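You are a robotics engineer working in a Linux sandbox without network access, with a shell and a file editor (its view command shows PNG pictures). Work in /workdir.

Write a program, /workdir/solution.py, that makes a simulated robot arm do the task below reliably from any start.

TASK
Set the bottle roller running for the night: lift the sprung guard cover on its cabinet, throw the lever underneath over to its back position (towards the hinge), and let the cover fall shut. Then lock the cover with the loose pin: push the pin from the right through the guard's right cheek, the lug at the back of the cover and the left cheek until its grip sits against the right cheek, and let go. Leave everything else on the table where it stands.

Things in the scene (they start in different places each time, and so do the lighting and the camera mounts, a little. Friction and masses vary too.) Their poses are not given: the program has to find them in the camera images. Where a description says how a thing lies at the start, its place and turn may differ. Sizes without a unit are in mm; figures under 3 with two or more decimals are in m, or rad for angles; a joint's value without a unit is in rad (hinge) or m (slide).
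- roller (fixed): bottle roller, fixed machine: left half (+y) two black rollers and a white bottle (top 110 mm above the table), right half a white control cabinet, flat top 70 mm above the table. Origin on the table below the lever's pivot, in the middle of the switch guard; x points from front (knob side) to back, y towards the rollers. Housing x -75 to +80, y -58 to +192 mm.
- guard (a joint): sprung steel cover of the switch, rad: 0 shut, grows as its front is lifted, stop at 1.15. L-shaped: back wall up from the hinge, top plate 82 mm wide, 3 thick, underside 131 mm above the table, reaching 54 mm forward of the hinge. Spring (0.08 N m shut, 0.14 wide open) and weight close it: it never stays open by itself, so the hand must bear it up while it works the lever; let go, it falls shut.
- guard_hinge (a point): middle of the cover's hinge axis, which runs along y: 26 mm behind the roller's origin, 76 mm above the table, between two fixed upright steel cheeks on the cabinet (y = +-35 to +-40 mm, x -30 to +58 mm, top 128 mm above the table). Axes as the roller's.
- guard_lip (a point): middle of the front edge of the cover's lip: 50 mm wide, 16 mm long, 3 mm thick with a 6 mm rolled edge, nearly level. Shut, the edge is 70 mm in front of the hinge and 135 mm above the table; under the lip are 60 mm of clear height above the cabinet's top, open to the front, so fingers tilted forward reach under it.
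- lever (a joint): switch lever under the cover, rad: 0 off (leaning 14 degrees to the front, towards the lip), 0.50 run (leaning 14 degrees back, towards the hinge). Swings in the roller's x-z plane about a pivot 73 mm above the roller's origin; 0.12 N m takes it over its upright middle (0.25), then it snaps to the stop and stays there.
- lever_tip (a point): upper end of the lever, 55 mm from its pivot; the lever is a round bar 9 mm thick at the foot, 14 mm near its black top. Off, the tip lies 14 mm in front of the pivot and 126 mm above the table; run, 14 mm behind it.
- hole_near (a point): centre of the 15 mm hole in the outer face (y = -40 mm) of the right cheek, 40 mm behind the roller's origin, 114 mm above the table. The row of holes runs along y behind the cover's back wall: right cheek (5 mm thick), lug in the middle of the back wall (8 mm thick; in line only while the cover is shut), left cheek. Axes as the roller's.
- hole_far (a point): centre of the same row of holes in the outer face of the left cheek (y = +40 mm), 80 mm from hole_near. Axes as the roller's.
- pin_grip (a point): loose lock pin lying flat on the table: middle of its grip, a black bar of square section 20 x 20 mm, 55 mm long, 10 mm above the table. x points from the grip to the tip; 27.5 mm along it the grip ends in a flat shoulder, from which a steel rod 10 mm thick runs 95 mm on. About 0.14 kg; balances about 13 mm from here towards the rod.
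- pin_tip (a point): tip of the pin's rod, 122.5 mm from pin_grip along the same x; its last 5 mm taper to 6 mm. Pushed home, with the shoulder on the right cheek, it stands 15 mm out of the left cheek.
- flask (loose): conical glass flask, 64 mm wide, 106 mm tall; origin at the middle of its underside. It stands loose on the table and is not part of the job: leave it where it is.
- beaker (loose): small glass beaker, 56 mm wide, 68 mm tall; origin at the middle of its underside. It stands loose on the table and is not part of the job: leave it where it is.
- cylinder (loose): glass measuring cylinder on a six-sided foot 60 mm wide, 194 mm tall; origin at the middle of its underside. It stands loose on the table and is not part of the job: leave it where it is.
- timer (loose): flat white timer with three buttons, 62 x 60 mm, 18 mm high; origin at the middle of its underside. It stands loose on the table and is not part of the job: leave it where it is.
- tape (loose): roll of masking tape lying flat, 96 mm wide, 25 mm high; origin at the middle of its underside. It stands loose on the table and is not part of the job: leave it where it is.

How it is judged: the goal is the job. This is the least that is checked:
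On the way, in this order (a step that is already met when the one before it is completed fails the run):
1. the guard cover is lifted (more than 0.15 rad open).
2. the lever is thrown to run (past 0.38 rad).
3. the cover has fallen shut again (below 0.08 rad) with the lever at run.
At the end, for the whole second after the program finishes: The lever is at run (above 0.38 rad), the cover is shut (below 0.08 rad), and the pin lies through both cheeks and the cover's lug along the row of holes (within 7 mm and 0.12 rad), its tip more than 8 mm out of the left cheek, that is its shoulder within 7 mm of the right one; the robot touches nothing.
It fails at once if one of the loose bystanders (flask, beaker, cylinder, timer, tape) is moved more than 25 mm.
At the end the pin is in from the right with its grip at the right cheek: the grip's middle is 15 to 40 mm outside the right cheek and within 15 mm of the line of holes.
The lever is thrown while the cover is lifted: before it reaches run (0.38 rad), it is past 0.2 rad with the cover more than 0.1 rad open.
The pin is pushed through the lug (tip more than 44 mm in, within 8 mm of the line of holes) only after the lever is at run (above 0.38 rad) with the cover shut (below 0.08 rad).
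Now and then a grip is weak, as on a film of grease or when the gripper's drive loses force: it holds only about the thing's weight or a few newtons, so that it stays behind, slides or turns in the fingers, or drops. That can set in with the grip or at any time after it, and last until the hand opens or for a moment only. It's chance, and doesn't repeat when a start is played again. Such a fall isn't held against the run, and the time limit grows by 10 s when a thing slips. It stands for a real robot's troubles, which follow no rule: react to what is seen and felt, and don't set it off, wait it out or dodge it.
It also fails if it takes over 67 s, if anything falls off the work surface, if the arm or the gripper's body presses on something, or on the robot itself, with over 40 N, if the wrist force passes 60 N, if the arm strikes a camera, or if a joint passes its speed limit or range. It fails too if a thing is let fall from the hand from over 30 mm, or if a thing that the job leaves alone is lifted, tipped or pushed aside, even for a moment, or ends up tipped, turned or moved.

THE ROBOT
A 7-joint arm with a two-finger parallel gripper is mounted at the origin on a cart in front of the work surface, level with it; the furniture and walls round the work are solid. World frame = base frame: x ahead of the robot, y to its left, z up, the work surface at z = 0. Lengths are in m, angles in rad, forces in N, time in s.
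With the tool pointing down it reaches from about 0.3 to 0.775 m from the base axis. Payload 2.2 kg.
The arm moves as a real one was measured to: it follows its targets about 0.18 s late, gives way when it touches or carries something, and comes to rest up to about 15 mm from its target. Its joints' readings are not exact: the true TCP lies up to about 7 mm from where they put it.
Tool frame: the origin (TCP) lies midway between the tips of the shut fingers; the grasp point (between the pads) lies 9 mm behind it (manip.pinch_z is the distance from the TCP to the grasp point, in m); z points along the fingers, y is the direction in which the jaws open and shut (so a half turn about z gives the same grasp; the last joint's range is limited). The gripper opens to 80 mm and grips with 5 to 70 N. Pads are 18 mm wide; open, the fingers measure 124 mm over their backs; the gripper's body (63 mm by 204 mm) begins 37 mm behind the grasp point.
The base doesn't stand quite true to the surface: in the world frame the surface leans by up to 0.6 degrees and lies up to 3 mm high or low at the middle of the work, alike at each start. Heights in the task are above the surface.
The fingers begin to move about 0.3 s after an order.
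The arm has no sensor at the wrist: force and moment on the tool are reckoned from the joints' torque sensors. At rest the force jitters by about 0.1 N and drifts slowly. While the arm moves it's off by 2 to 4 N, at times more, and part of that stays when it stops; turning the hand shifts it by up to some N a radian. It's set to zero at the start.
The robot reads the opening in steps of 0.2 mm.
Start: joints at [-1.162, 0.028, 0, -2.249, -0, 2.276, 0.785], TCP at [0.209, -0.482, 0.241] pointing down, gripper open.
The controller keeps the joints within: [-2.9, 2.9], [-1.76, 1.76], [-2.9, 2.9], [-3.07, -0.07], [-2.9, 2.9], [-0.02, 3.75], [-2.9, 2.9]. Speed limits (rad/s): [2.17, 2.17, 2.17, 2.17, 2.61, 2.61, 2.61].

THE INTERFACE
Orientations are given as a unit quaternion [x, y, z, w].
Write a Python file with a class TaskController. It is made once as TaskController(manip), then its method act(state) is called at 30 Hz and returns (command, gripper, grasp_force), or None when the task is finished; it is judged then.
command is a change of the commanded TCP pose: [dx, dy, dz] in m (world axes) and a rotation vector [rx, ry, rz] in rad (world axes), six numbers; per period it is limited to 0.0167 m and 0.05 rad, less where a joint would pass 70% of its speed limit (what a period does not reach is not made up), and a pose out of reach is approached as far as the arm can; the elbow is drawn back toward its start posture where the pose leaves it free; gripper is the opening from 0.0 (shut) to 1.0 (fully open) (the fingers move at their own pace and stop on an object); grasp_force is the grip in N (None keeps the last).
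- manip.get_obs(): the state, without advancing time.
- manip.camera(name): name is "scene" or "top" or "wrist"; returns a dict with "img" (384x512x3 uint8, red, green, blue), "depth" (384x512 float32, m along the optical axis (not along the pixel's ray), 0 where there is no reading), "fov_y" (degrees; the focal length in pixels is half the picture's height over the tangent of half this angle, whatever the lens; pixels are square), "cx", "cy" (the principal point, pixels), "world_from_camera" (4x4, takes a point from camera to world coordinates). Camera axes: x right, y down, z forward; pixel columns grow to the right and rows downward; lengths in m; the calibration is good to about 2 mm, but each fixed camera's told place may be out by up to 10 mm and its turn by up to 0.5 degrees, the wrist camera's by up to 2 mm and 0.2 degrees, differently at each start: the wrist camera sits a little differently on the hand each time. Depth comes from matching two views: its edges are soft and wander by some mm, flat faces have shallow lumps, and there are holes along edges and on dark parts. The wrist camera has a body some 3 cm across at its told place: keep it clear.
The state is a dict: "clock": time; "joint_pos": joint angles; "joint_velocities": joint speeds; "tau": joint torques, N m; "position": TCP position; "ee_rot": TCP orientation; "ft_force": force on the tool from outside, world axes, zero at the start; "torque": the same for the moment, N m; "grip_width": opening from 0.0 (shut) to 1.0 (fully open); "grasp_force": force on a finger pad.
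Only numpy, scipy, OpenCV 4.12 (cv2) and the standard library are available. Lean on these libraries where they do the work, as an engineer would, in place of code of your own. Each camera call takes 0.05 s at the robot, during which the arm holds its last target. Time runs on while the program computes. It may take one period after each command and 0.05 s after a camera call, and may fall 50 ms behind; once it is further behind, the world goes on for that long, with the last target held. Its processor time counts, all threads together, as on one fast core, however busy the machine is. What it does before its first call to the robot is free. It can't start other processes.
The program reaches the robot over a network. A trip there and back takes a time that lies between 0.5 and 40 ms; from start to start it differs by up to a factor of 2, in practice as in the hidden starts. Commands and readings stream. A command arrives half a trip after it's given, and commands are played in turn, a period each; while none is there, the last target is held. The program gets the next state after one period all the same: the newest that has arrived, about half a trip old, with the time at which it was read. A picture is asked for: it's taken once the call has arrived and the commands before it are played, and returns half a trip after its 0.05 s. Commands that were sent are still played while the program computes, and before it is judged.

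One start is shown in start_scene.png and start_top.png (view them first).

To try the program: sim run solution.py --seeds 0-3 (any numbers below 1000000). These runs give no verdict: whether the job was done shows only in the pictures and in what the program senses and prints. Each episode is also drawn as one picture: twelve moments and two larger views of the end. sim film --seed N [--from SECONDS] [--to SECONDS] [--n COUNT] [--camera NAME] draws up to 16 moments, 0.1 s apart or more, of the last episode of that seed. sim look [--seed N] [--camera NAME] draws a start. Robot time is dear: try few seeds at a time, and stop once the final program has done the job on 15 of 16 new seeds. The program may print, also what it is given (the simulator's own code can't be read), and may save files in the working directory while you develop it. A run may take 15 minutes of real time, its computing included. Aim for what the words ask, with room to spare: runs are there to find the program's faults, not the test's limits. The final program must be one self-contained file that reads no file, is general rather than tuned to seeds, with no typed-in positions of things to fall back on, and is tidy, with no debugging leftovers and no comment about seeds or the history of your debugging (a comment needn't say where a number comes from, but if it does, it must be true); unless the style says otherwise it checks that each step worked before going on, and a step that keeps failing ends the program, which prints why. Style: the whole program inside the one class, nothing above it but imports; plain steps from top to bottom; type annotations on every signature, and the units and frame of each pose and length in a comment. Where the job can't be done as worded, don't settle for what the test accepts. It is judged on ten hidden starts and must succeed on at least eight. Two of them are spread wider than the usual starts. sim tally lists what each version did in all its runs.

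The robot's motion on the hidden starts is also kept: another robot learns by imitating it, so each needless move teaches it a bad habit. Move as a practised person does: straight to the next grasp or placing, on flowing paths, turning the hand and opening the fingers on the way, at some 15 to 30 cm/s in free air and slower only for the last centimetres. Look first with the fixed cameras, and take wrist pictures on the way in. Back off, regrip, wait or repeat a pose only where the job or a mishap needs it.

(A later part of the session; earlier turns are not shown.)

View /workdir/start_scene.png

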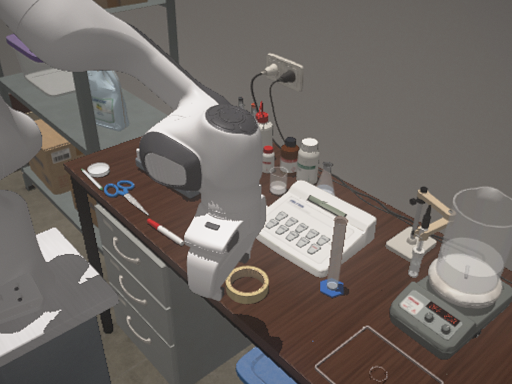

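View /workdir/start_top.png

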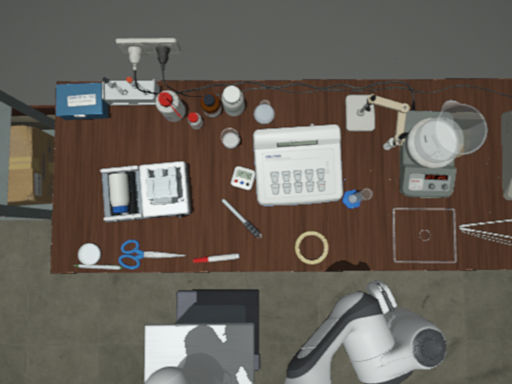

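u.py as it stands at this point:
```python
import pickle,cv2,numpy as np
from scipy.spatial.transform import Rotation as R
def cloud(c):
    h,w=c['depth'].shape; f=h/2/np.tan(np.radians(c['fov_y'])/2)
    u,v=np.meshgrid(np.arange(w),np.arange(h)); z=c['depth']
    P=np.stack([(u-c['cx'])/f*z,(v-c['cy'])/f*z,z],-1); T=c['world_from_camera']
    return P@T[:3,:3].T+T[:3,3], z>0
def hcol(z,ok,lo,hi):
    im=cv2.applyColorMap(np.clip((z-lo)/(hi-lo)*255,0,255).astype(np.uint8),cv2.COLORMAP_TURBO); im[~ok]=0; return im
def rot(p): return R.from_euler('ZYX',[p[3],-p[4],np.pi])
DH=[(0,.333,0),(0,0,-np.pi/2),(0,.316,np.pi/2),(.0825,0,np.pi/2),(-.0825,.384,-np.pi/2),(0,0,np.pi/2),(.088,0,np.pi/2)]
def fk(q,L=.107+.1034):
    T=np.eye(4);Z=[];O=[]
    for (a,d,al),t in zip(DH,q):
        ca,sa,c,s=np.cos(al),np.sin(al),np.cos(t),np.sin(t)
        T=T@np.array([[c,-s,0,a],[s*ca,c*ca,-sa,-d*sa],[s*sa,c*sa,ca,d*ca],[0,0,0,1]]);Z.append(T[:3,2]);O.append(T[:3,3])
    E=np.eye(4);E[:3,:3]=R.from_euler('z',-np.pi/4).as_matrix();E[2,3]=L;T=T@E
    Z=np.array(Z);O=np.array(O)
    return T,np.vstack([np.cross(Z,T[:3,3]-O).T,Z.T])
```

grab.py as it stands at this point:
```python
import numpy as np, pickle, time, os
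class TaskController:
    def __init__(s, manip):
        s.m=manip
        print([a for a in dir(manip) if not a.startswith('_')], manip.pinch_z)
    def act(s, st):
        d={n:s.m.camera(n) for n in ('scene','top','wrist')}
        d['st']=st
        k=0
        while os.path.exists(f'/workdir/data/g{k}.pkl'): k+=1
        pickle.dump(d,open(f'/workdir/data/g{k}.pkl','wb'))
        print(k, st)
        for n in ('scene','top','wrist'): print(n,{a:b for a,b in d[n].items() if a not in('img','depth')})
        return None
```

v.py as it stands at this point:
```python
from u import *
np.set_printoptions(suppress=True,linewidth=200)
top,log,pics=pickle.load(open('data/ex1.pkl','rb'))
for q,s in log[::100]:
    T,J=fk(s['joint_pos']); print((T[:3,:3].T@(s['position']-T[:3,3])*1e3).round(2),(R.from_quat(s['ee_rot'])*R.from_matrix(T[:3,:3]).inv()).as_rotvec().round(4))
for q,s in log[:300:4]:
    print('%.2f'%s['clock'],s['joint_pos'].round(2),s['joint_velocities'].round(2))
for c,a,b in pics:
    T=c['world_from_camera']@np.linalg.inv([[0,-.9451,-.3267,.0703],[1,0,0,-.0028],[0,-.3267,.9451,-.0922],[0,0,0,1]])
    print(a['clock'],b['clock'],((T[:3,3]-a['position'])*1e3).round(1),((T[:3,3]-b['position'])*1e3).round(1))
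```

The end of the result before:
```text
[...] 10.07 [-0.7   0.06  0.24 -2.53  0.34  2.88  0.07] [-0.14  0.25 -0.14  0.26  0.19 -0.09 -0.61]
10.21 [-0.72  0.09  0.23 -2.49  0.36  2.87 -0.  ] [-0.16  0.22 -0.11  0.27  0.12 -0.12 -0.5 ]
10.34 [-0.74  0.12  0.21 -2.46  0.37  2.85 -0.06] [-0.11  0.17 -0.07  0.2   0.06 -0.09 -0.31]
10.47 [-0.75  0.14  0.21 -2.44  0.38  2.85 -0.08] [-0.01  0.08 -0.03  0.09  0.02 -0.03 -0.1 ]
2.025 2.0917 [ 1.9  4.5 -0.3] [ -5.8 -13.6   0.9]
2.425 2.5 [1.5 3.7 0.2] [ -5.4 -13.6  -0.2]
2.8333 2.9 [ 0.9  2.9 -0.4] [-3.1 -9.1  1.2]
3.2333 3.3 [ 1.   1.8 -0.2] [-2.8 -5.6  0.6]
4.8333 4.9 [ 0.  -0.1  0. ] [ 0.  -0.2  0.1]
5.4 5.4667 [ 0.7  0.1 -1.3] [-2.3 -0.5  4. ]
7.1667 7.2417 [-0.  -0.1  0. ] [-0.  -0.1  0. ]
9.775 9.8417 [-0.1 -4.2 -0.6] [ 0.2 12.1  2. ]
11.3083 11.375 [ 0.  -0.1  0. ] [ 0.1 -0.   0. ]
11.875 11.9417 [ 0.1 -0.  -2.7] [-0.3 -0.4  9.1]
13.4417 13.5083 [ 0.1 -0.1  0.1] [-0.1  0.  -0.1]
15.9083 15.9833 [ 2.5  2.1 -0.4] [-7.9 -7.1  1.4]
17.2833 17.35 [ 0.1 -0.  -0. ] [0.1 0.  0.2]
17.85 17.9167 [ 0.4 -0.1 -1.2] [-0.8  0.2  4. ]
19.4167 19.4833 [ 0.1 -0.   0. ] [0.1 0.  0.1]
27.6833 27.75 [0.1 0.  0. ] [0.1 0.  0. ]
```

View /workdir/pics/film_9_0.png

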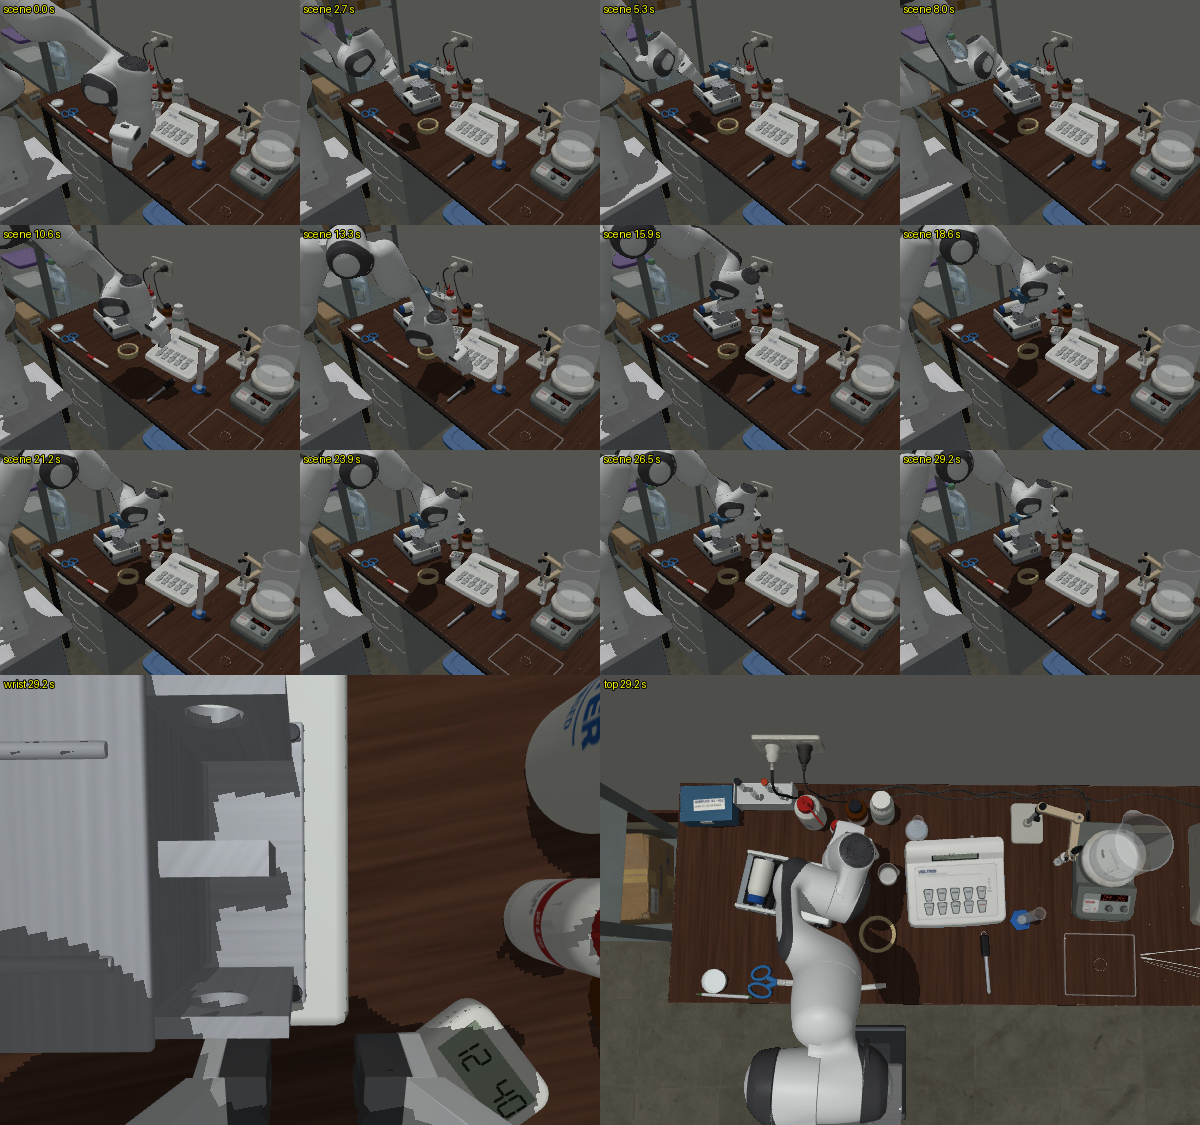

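```bash
cd /workdir; cat > idn.py <<'E'
from u import *
import u
np.set_printoptions(suppress=True,linewidth=220)
top,log,pics=pickle.load(open('data/ex1.pkl','rb'))
L=.107+.1122
lim=np.array([2.17]*4+[2.61]*3)*.7/30
q0=np.array([-1.162,.028,0,-2.249,0,2.276,.785])
def simik(k,mode,n,its=3,clip=9):
    q=q0.copy();out=[];prev=np.r_[log[0][1]['position'],-1.162,0]
    for p,s in log[:n]:
        T,J=fk(q,L); gp=T[:3,3]+p[:3]-prev[:3]; gR=(rot(p)*rot(prev).inv()).as_matrix()@T[:3,:3]; prev=p
        qq=q.copy()
        for it in range(its):
            T,J=fk(qq,L); e=np.r_[gp-T[:3,3],R.from_matrix(gR@T[:3,:3].T).as_rotvec()]
            Ji=J.T@np.linalg.inv(J@J.T+1e-5*np.eye(6)); d=Ji@e
            if it==0: d+=(np.eye(7)-Ji@J)@(k*(q0-qq)*mode)
            qq+=d
        d=qq-q; q=q+d/max(1,np.abs(d/lim).max()); out.append(q)
    return np.array(out)
if __name__=='__main__':
  Q=np.array([s['joint_pos'] for p,s in log])
  for name,mode in dict(all=np.ones(7),no7=np.r_[np.ones(6),0],no17=np.r_[0,np.ones(5),0],q3=np.eye(7)[2]).items():
    for k in (0,.003,.01,.03,.1,.3):
        o=simik(k,mode,330)
        print(name,k,np.abs(o[:-6]-Q[6:330]).mean(0).round(3),o[130].round(2),o[195].round(2))
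  print(Q[130].round(2),Q[195].round(2))
E
python3 idn.py
```

```text
all 0 [0.093 0.031 0.094 0.027 0.108 0.034 0.085] [-1.04 -0.29  1.31 -2.81  0.07  3.26  1.25] [-1.96 -0.51  2.18 -2.69 -0.08  3.6   1.48]
all 0.003 [0.077 0.029 0.079 0.025 0.085 0.028 0.066] [-1.04 -0.29  1.31 -2.81  0.06  3.26  1.26] [-1.94 -0.52  2.15 -2.69 -0.12  3.61  1.52]
all 0.01 [0.062 0.03  0.064 0.024 0.058 0.023 0.045] [-1.04 -0.29  1.31 -2.81  0.05  3.26  1.26] [-1.92 -0.54  2.12 -2.69 -0.17  3.61  1.57]
all 0.03 [0.056 0.032 0.057 0.023 0.051 0.022 0.043] [-1.04 -0.29  1.31 -2.81  0.05  3.26  1.26] [-1.9  -0.56  2.09 -2.69 -0.22  3.61  1.63]
all 0.1 [0.067 0.034 0.067 0.026 0.069 0.027 0.059] [-1.04 -0.29  1.31 -2.81  0.07  3.26  1.25] [-1.9  -0.56  2.08 -2.68 -0.24  3.61  1.65]
all 0.3 [0.081 0.037 0.08  0.023 0.073 0.023 0.063] [-1.04 -0.29  1.31 -2.81  0.07  3.26  1.25] [-1.9  -0.57  2.08 -2.68 -0.24  3.61  1.65]
no7 0 [0.093 0.031 0.094 0.027 0.108 0.034 0.085] [-1.04 -0.29  1.31 -2.81  0.07  3.26  1.25] [-1.96 -0.51  2.18 -2.69 -0.08  3.6   1.48]
no7 0.003 [0.063 0.031 0.066 0.023 0.049 0.02  0.038] [-1.04 -0.3   1.3  -2.81  0.02  3.26  1.29] [-1.92 -0.54  2.12 -2.69 -0.17  3.61  1.58]
no7 0.01 [0.373 0.199 0.353 0.08  0.32  0.19  0.2  ] [-1.04 -0.3   1.28 -2.81 -0.06  3.26  1.35] [-1.88 -0.6   2.05 -2.68 -0.31  3.62  1.73]
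no7 0.03 [0.339 0.175 0.31  0.095 0.313 0.204 0.203] [-1.05 -0.3   1.26 -2.8  -0.19  3.26  1.45] [-1.85 -0.66  1.98 -2.66 -0.46  3.65  1.89]
no7 0.1 [0.275 0.15  0.255 0.071 0.315 0.153 0.226] [-1.05 -0.3   1.24 -2.8  -0.26  3.26  1.51] [-1.83 -0.69  1.95 -2.65 -0.51  3.66  1.95]
no7 0.3 [0.067 0.061 0.085 0.029 0.162 0.045 0.153] [-1.05 -0.3   1.24 -2.8  -0.26  3.26  1.51] [-1.83 -0.69  1.95 -2.65 -0.51  3.66  1.95]
no17 0 [0.093 0.031 0.094 0.027 0.108 0.034 0.085] [-1.04 -0.29  1.31 -2.81  0.07  3.26  1.25] [-1.96 -0.51  2.18 -2.69 -0.08  3.6   1.48]
no17 0.003 [0.06  0.031 0.061 0.023 0.046 0.021 0.036] [-1.04 -0.3   1.3  -2.81  0.01  3.26  1.3 ] [-1.93 -0.54  2.13 -2.69 -0.17  3.61  1.57]
no17 0.01 [0.373 0.192 0.347 0.075 0.317 0.177 0.203] [-1.04 -0.3   1.27 -2.81 -0.09  3.26  1.38] [-1.89 -0.59  2.06 -2.68 -0.29  3.62  1.7 ]
no17 0.03 [0.349 0.166 0.317 0.095 0.314 0.201 0.204] [-1.05 -0.3   1.25 -2.8  -0.22  3.26  1.48] [-1.86 -0.65  2.   -2.66 -0.41  3.64  1.84]
no17 0.1 [0.286 0.14  0.267 0.074 0.316 0.154 0.224] [-1.05 -0.3   1.24 -2.8  -0.26  3.26  1.51] [-1.85 -0.67  1.98 -2.66 -0.46  3.65  1.89]
no17 0.3 [0.105 0.054 0.108 0.031 0.213 0.049 0.182] [-1.05 -0.3   1.24 -2.8  -0.26  3.26  1.51] [-1.85 -0.67  1.98 -2.66 -0.46  3.65  1.89]
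q3 0 [0.093 0.031 0.094 0.027 0.108 0.034 0.085] [-1.04 -0.29  1.31 -2.81  0.07  3.26  1.25] [-1.96 -0.51  2.18 -2.69 -0.08  3.6   1.48]
q3 0.003 [0.057 0.031 0.06  0.023 0.042 0.02  0.034] [-1.04 -0.3   1.3  -2.81  0.02  3.26  1.29] [-1.92 -0.55  2.12 -2.69 -0.18  3.61  1.58]
q3 0.01 [0.387 0.24  0.372 0.104 0.358 0.248 0.219] [-1.04 -0.3   1.28 -2.81 -0.08  3.26  1.37] [-1.87 -0.62  2.02 -2.67 -0.37  3.63  1.79]
q3 0.03 [0.6   0.456 0.366 0.258 0.775 0.556 0.887] [-1.05 -0.3   1.23 -2.8  -0.32  3.26  1.56] [-1.78 -0.83  1.85 -2.61 -0.74  3.73  2.23]
q3 0.1 [0.849 0.915 0.167 0.383 0.556 0.972 1.276] [-1.1  -0.28  1.16 -2.73 -0.89  3.23  2.02] [-1.71 -1.63  1.59 -2.45 -0.98  4.28  3.01]
q3 0.3 [0.841 0.225 0.924 0.125 0.881 0.202 0.708] [ 0.03 -0.09  0.   -2.64 -1.46  3.01  2.44] [ 0.08  0.22  0.   -2.39 -2.27  2.91  3.28]
[-1.02 -0.31  1.27 -2.82 -0.06  3.24  1.35] [-1.9  -0.52  2.09 -2.71 -0.19  3.59  1.58]
```

```bash
cd /workdir; sim run grab.py --seeds 8-23 >/dev/null; cat > v.py <<'E'
from u import *
ims=[]
for k in range(4,24):
    d=pickle.load(open(f'data/g{k}.pkl','rb'))
    ims.append(cv2.resize(d['top']['img'][85:295,70:420,::-1],None,fx=1.4,fy=1.4))
cv2.imwrite('a.png',np.vstack([np.hstack(ims[i:i+4]) for i in range(0,20,4)]))
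top,log,pics=pickle.load(open('data/ex1.pkl','rb'))
a=pics[5][0]['img'][:192,100:356];b=pics[13][0]['img'][:192,30:286]; c=pics[1][0]['img'][288:,192:320]; e=d['wrist']['img'][288:,20:148]
z=lambda i,f:cv2.resize(i[...,::-1],None,fx=f,fy=f,interpolation=cv2.INTER_CUBIC)
cv2.imwrite('b.png',np.vstack([np.hstack([z(a,3),z(b,3)]),np.hstack([z(c,6),z(e,6)])]))
E
python3 v.py
```

View /workdir/a.png

View /workdir/b.png

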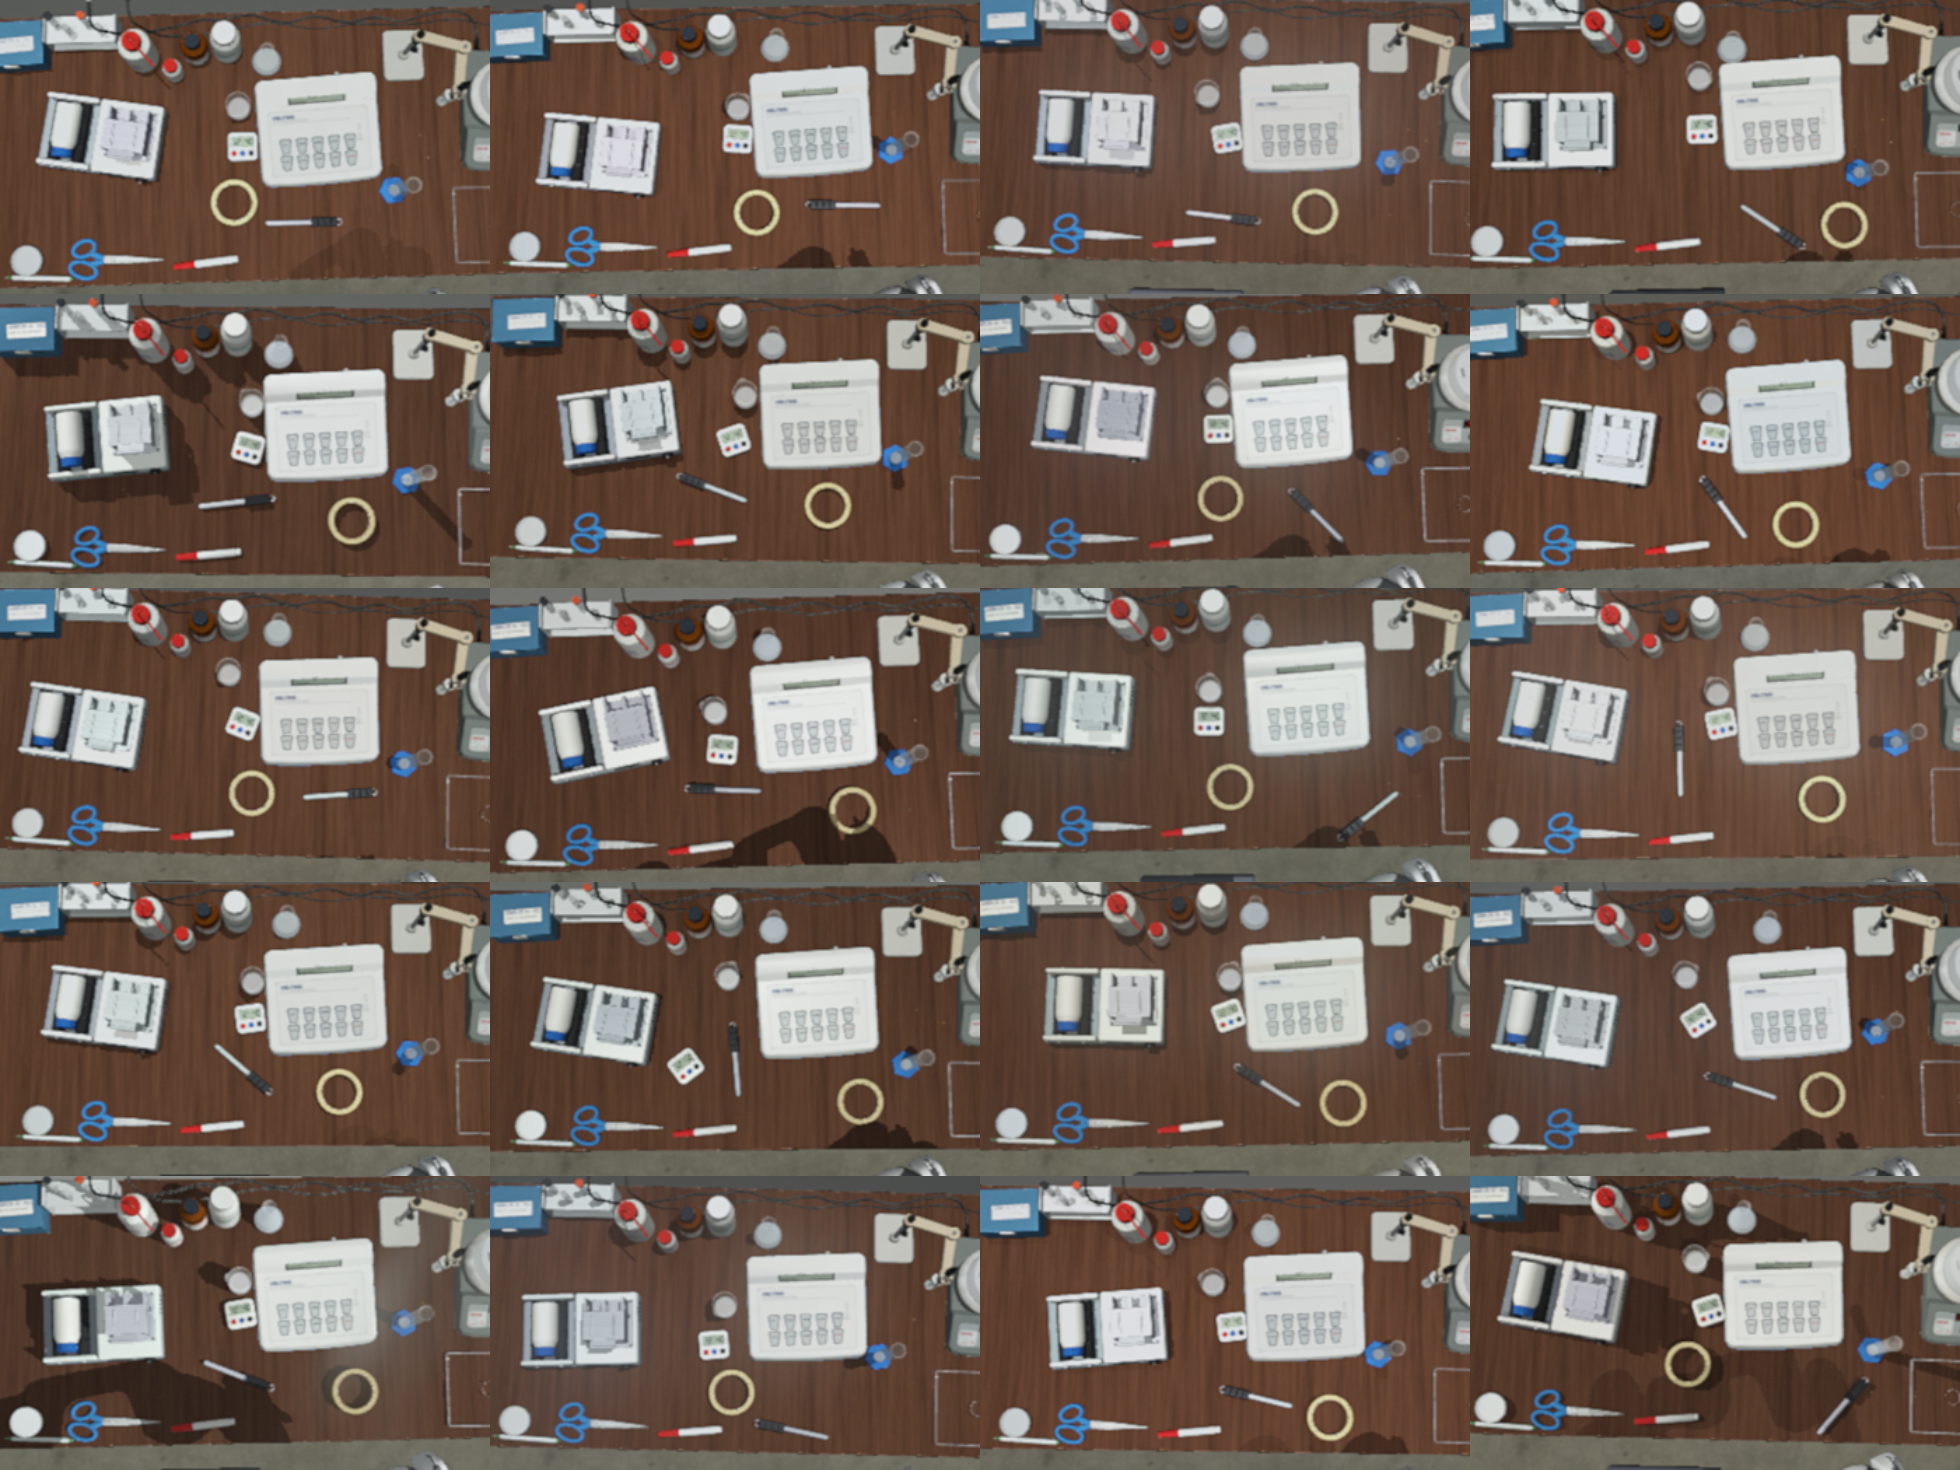

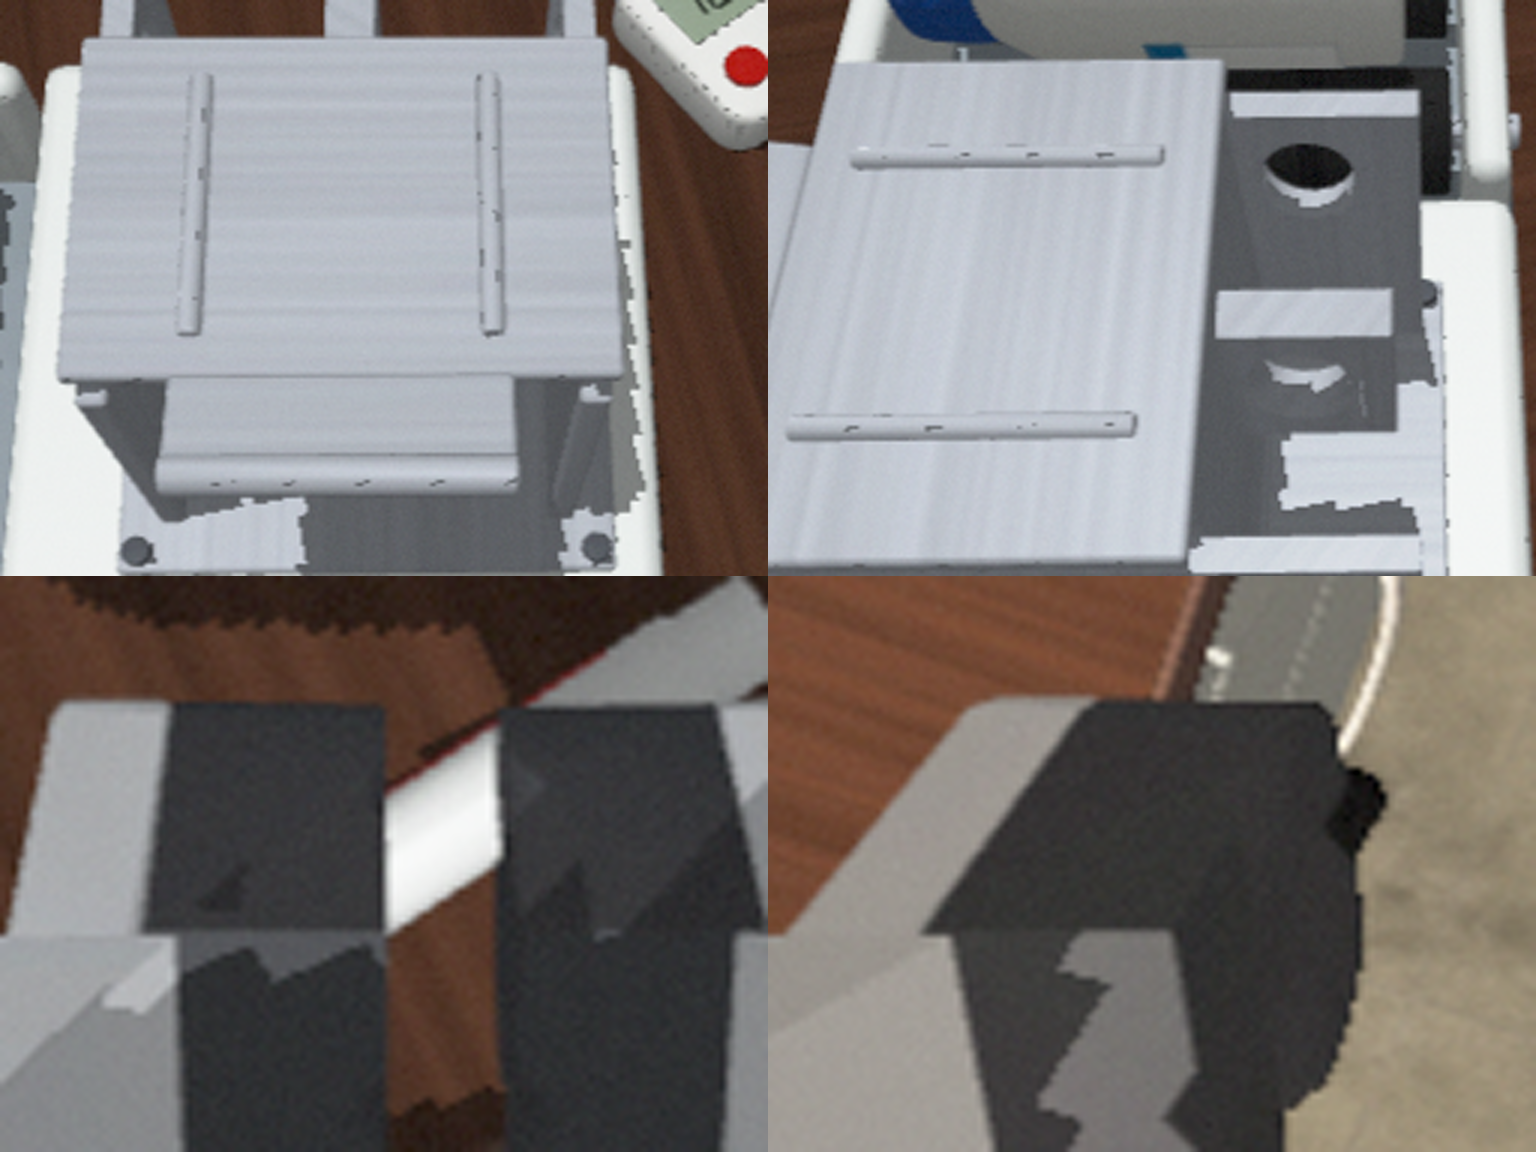

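```bash
cd /workdir; cat > v.py <<'E'
from u import *
np.set_printoptions(suppress=True,linewidth=220,precision=2)
A=[]
for k in range(24):
    d=pickle.load(open(f'data/g{k}.pkl','rb'));s=d['st'];c=d['wrist']
    P,ok=cloud(c); Q=R.from_quat(s['ee_rot']).inv().apply(P[ok]-s['position'])*1e3
    Q=Q[(Q[:,2]<8)&(np.abs(Q[:,0])<20)]
    row=[]
    for sg in(-1,1):
        F=Q[Q[:,1]*sg>0]; 
        face=F[(np.abs(F[:,1])>44)&(np.abs(F[:,1])<51)&(F[:,2]>-14)&(F[:,2]<-5)]
        x=np.median(face[:,0]); G=F[(np.abs(F[:,0]-x)<1.5)&(F[:,2]>-14)]
        z=np.percentile(G[:,2],97); y=np.percentile(G[G[:,2]<z-2,1],[5,95]).mean()
        row+=[x,y,z]
    A.append(row); print(k,np.array(row),row[4]-row[1],(row[4]+row[1])/2, c['cx'],c['cy'])
    if k==0:
        im=np.zeros((600,1400,3),np.uint8)
        for x,y,z in Q:
            cv2.circle(im,(int(700+y*10),int(100-z*10)),1,tuple(int(t) for t in hcol(np.array([[x]]),np.array([[True]]),0,14)[0,0]),-1)
            cv2.circle(im,(int(600+x*10),int(100-z*10)),0,(255,255,255),-1)
        cv2.imwrite('a.png',im)
print(np.mean(A,0),np.std(A,0))
E
python3 v.py
```

View /workdir/a.png

```text
0 [  7.78 -46.33  -4.38   7.9   46.75  -4.63] 93.07628484695289 0.21270354329193353 253.89054579327993 193.39548546217117
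1 [  7.36 -46.79  -3.5    7.33  46.11  -4.13] 92.8981842793223 -0.34140333114513055 253.89054579327993 193.39548546217117
2 [  8.04 -48.56  -4.01   8.16  44.7   -4.26] 93.25425686731167 -1.9288419600604456 253.89054579327993 193.39548546217117
3 [  9.25 -46.82  -4.92   9.35  45.98  -4.76] 92.79913186527776 -0.42313580279553875 253.89054579327993 193.39548546217117
4 [  9.25 -46.96  -2.79   9.6   45.84  -2.81] 92.80632438618042 -0.5592637689001947 253.89054579327993 193.39548546217117
5 [ 10.52 -46.25  -3.31  10.55  46.26  -3.79] 92.50769095885761 0.005264694367635769 253.89054579327993 193.39548546217117
6 [  8.71 -46.56  -5.15   8.76  46.62  -4.87] 93.1808800677002 0.03259545848986889 253.89054579327993 193.39548546217117
7 [  8.62 -48.01  -4.25   8.95  45.43  -4.28] 93.4399403031268 -1.2887810572620957 253.89054579327993 193.39548546217117
8 [  7.52 -46.64  -3.71   7.56  46.11  -4.01] 92.7568030587116 -0.26455605597442045 253.89054579327993 193.39548546217117
9 [  9.16 -46.08  -4.66   9.28  46.46  -4.95] 92.53796374092477 0.1900202034830123 253.89054579327993 193.39548546217117
10 [  7.49 -48.39  -2.91   7.84  44.84  -3.37] 93.2344248362494 -1.7763515704625021 253.89054579327993 193.39548546217117
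11 [  8.4  -47.87  -4.06   8.34  45.42  -4.45] 93.29711724110993 -1.2256715589372575 253.89054579327993 193.39548546217117
12 [  9.61 -47.12  -4.88   9.63  45.93  -5.02] 93.05285426823724 -0.5954963795008865 253.89054579327993 193.39548546217117
13 [  8.15 -46.39  -4.48   8.23  46.34  -4.65] 92.72989411507851 -0.02405844642420618 253.89054579327993 193.39548546217117
14 [  9.01 -46.01  -5.16   8.76  46.93  -5.17] 92.94470638881373 0.45962943689653457 253.89054579327993 193.39548546217117
15 [  9.32 -48.97  -4.92   9.2   44.27  -5.06] 93.23676882057866 -2.3488974015964104 253.89054579327993 193.39548546217117
16 [  7.64 -47.73  -4.68   7.51  45.78  -4.74] 93.50932059426657 -0.97585882318306 253.89054579327993 193.39548546217117
17 [  7.61 -46.92  -4.48   7.53  46.47  -4.92] 93.39036379624342 -0.22204935944552773 253.89054579327993 193.39548546217117
18 [ 10.29 -47.36  -5.03  10.23  45.61  -5.36] 92.96684717847202 -0.8763585853039793 253.89054579327993 193.39548546217117
19 [  8.16 -48.09  -3.6    7.86  45.15  -3.71] 93.24059584572552 -1.4681341465728899 253.89054579327993 193.39548546217117
20 [  8.94 -47.1   -4.51   8.99  46.13  -4.46] 93.23496737476025 -0.4847576517598853 253.89054579327993 193.39548546217117
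21 [  9.42 -47.1   -4.18   9.63  46.15  -4.39] 93.24476945619975 -0.473838552288143 253.89054579327993 193.39548546217117
22 [  8.01 -46.76  -3.36   8.39  46.12  -3.66] 92.87751206721028 -0.31860455750690875 253.89054579327993 193.39548546217117
23 [  8.83 -46.78  -5.26   8.75  46.12  -5.75] 92.90743327539484 -0.3308662829496214 253.89054579327993 193.39548546217117
[  8.63 -47.15  -4.26   8.68  45.9   -4.47] [0.86 0.79 0.71 0.87 0.64 0.66]
```

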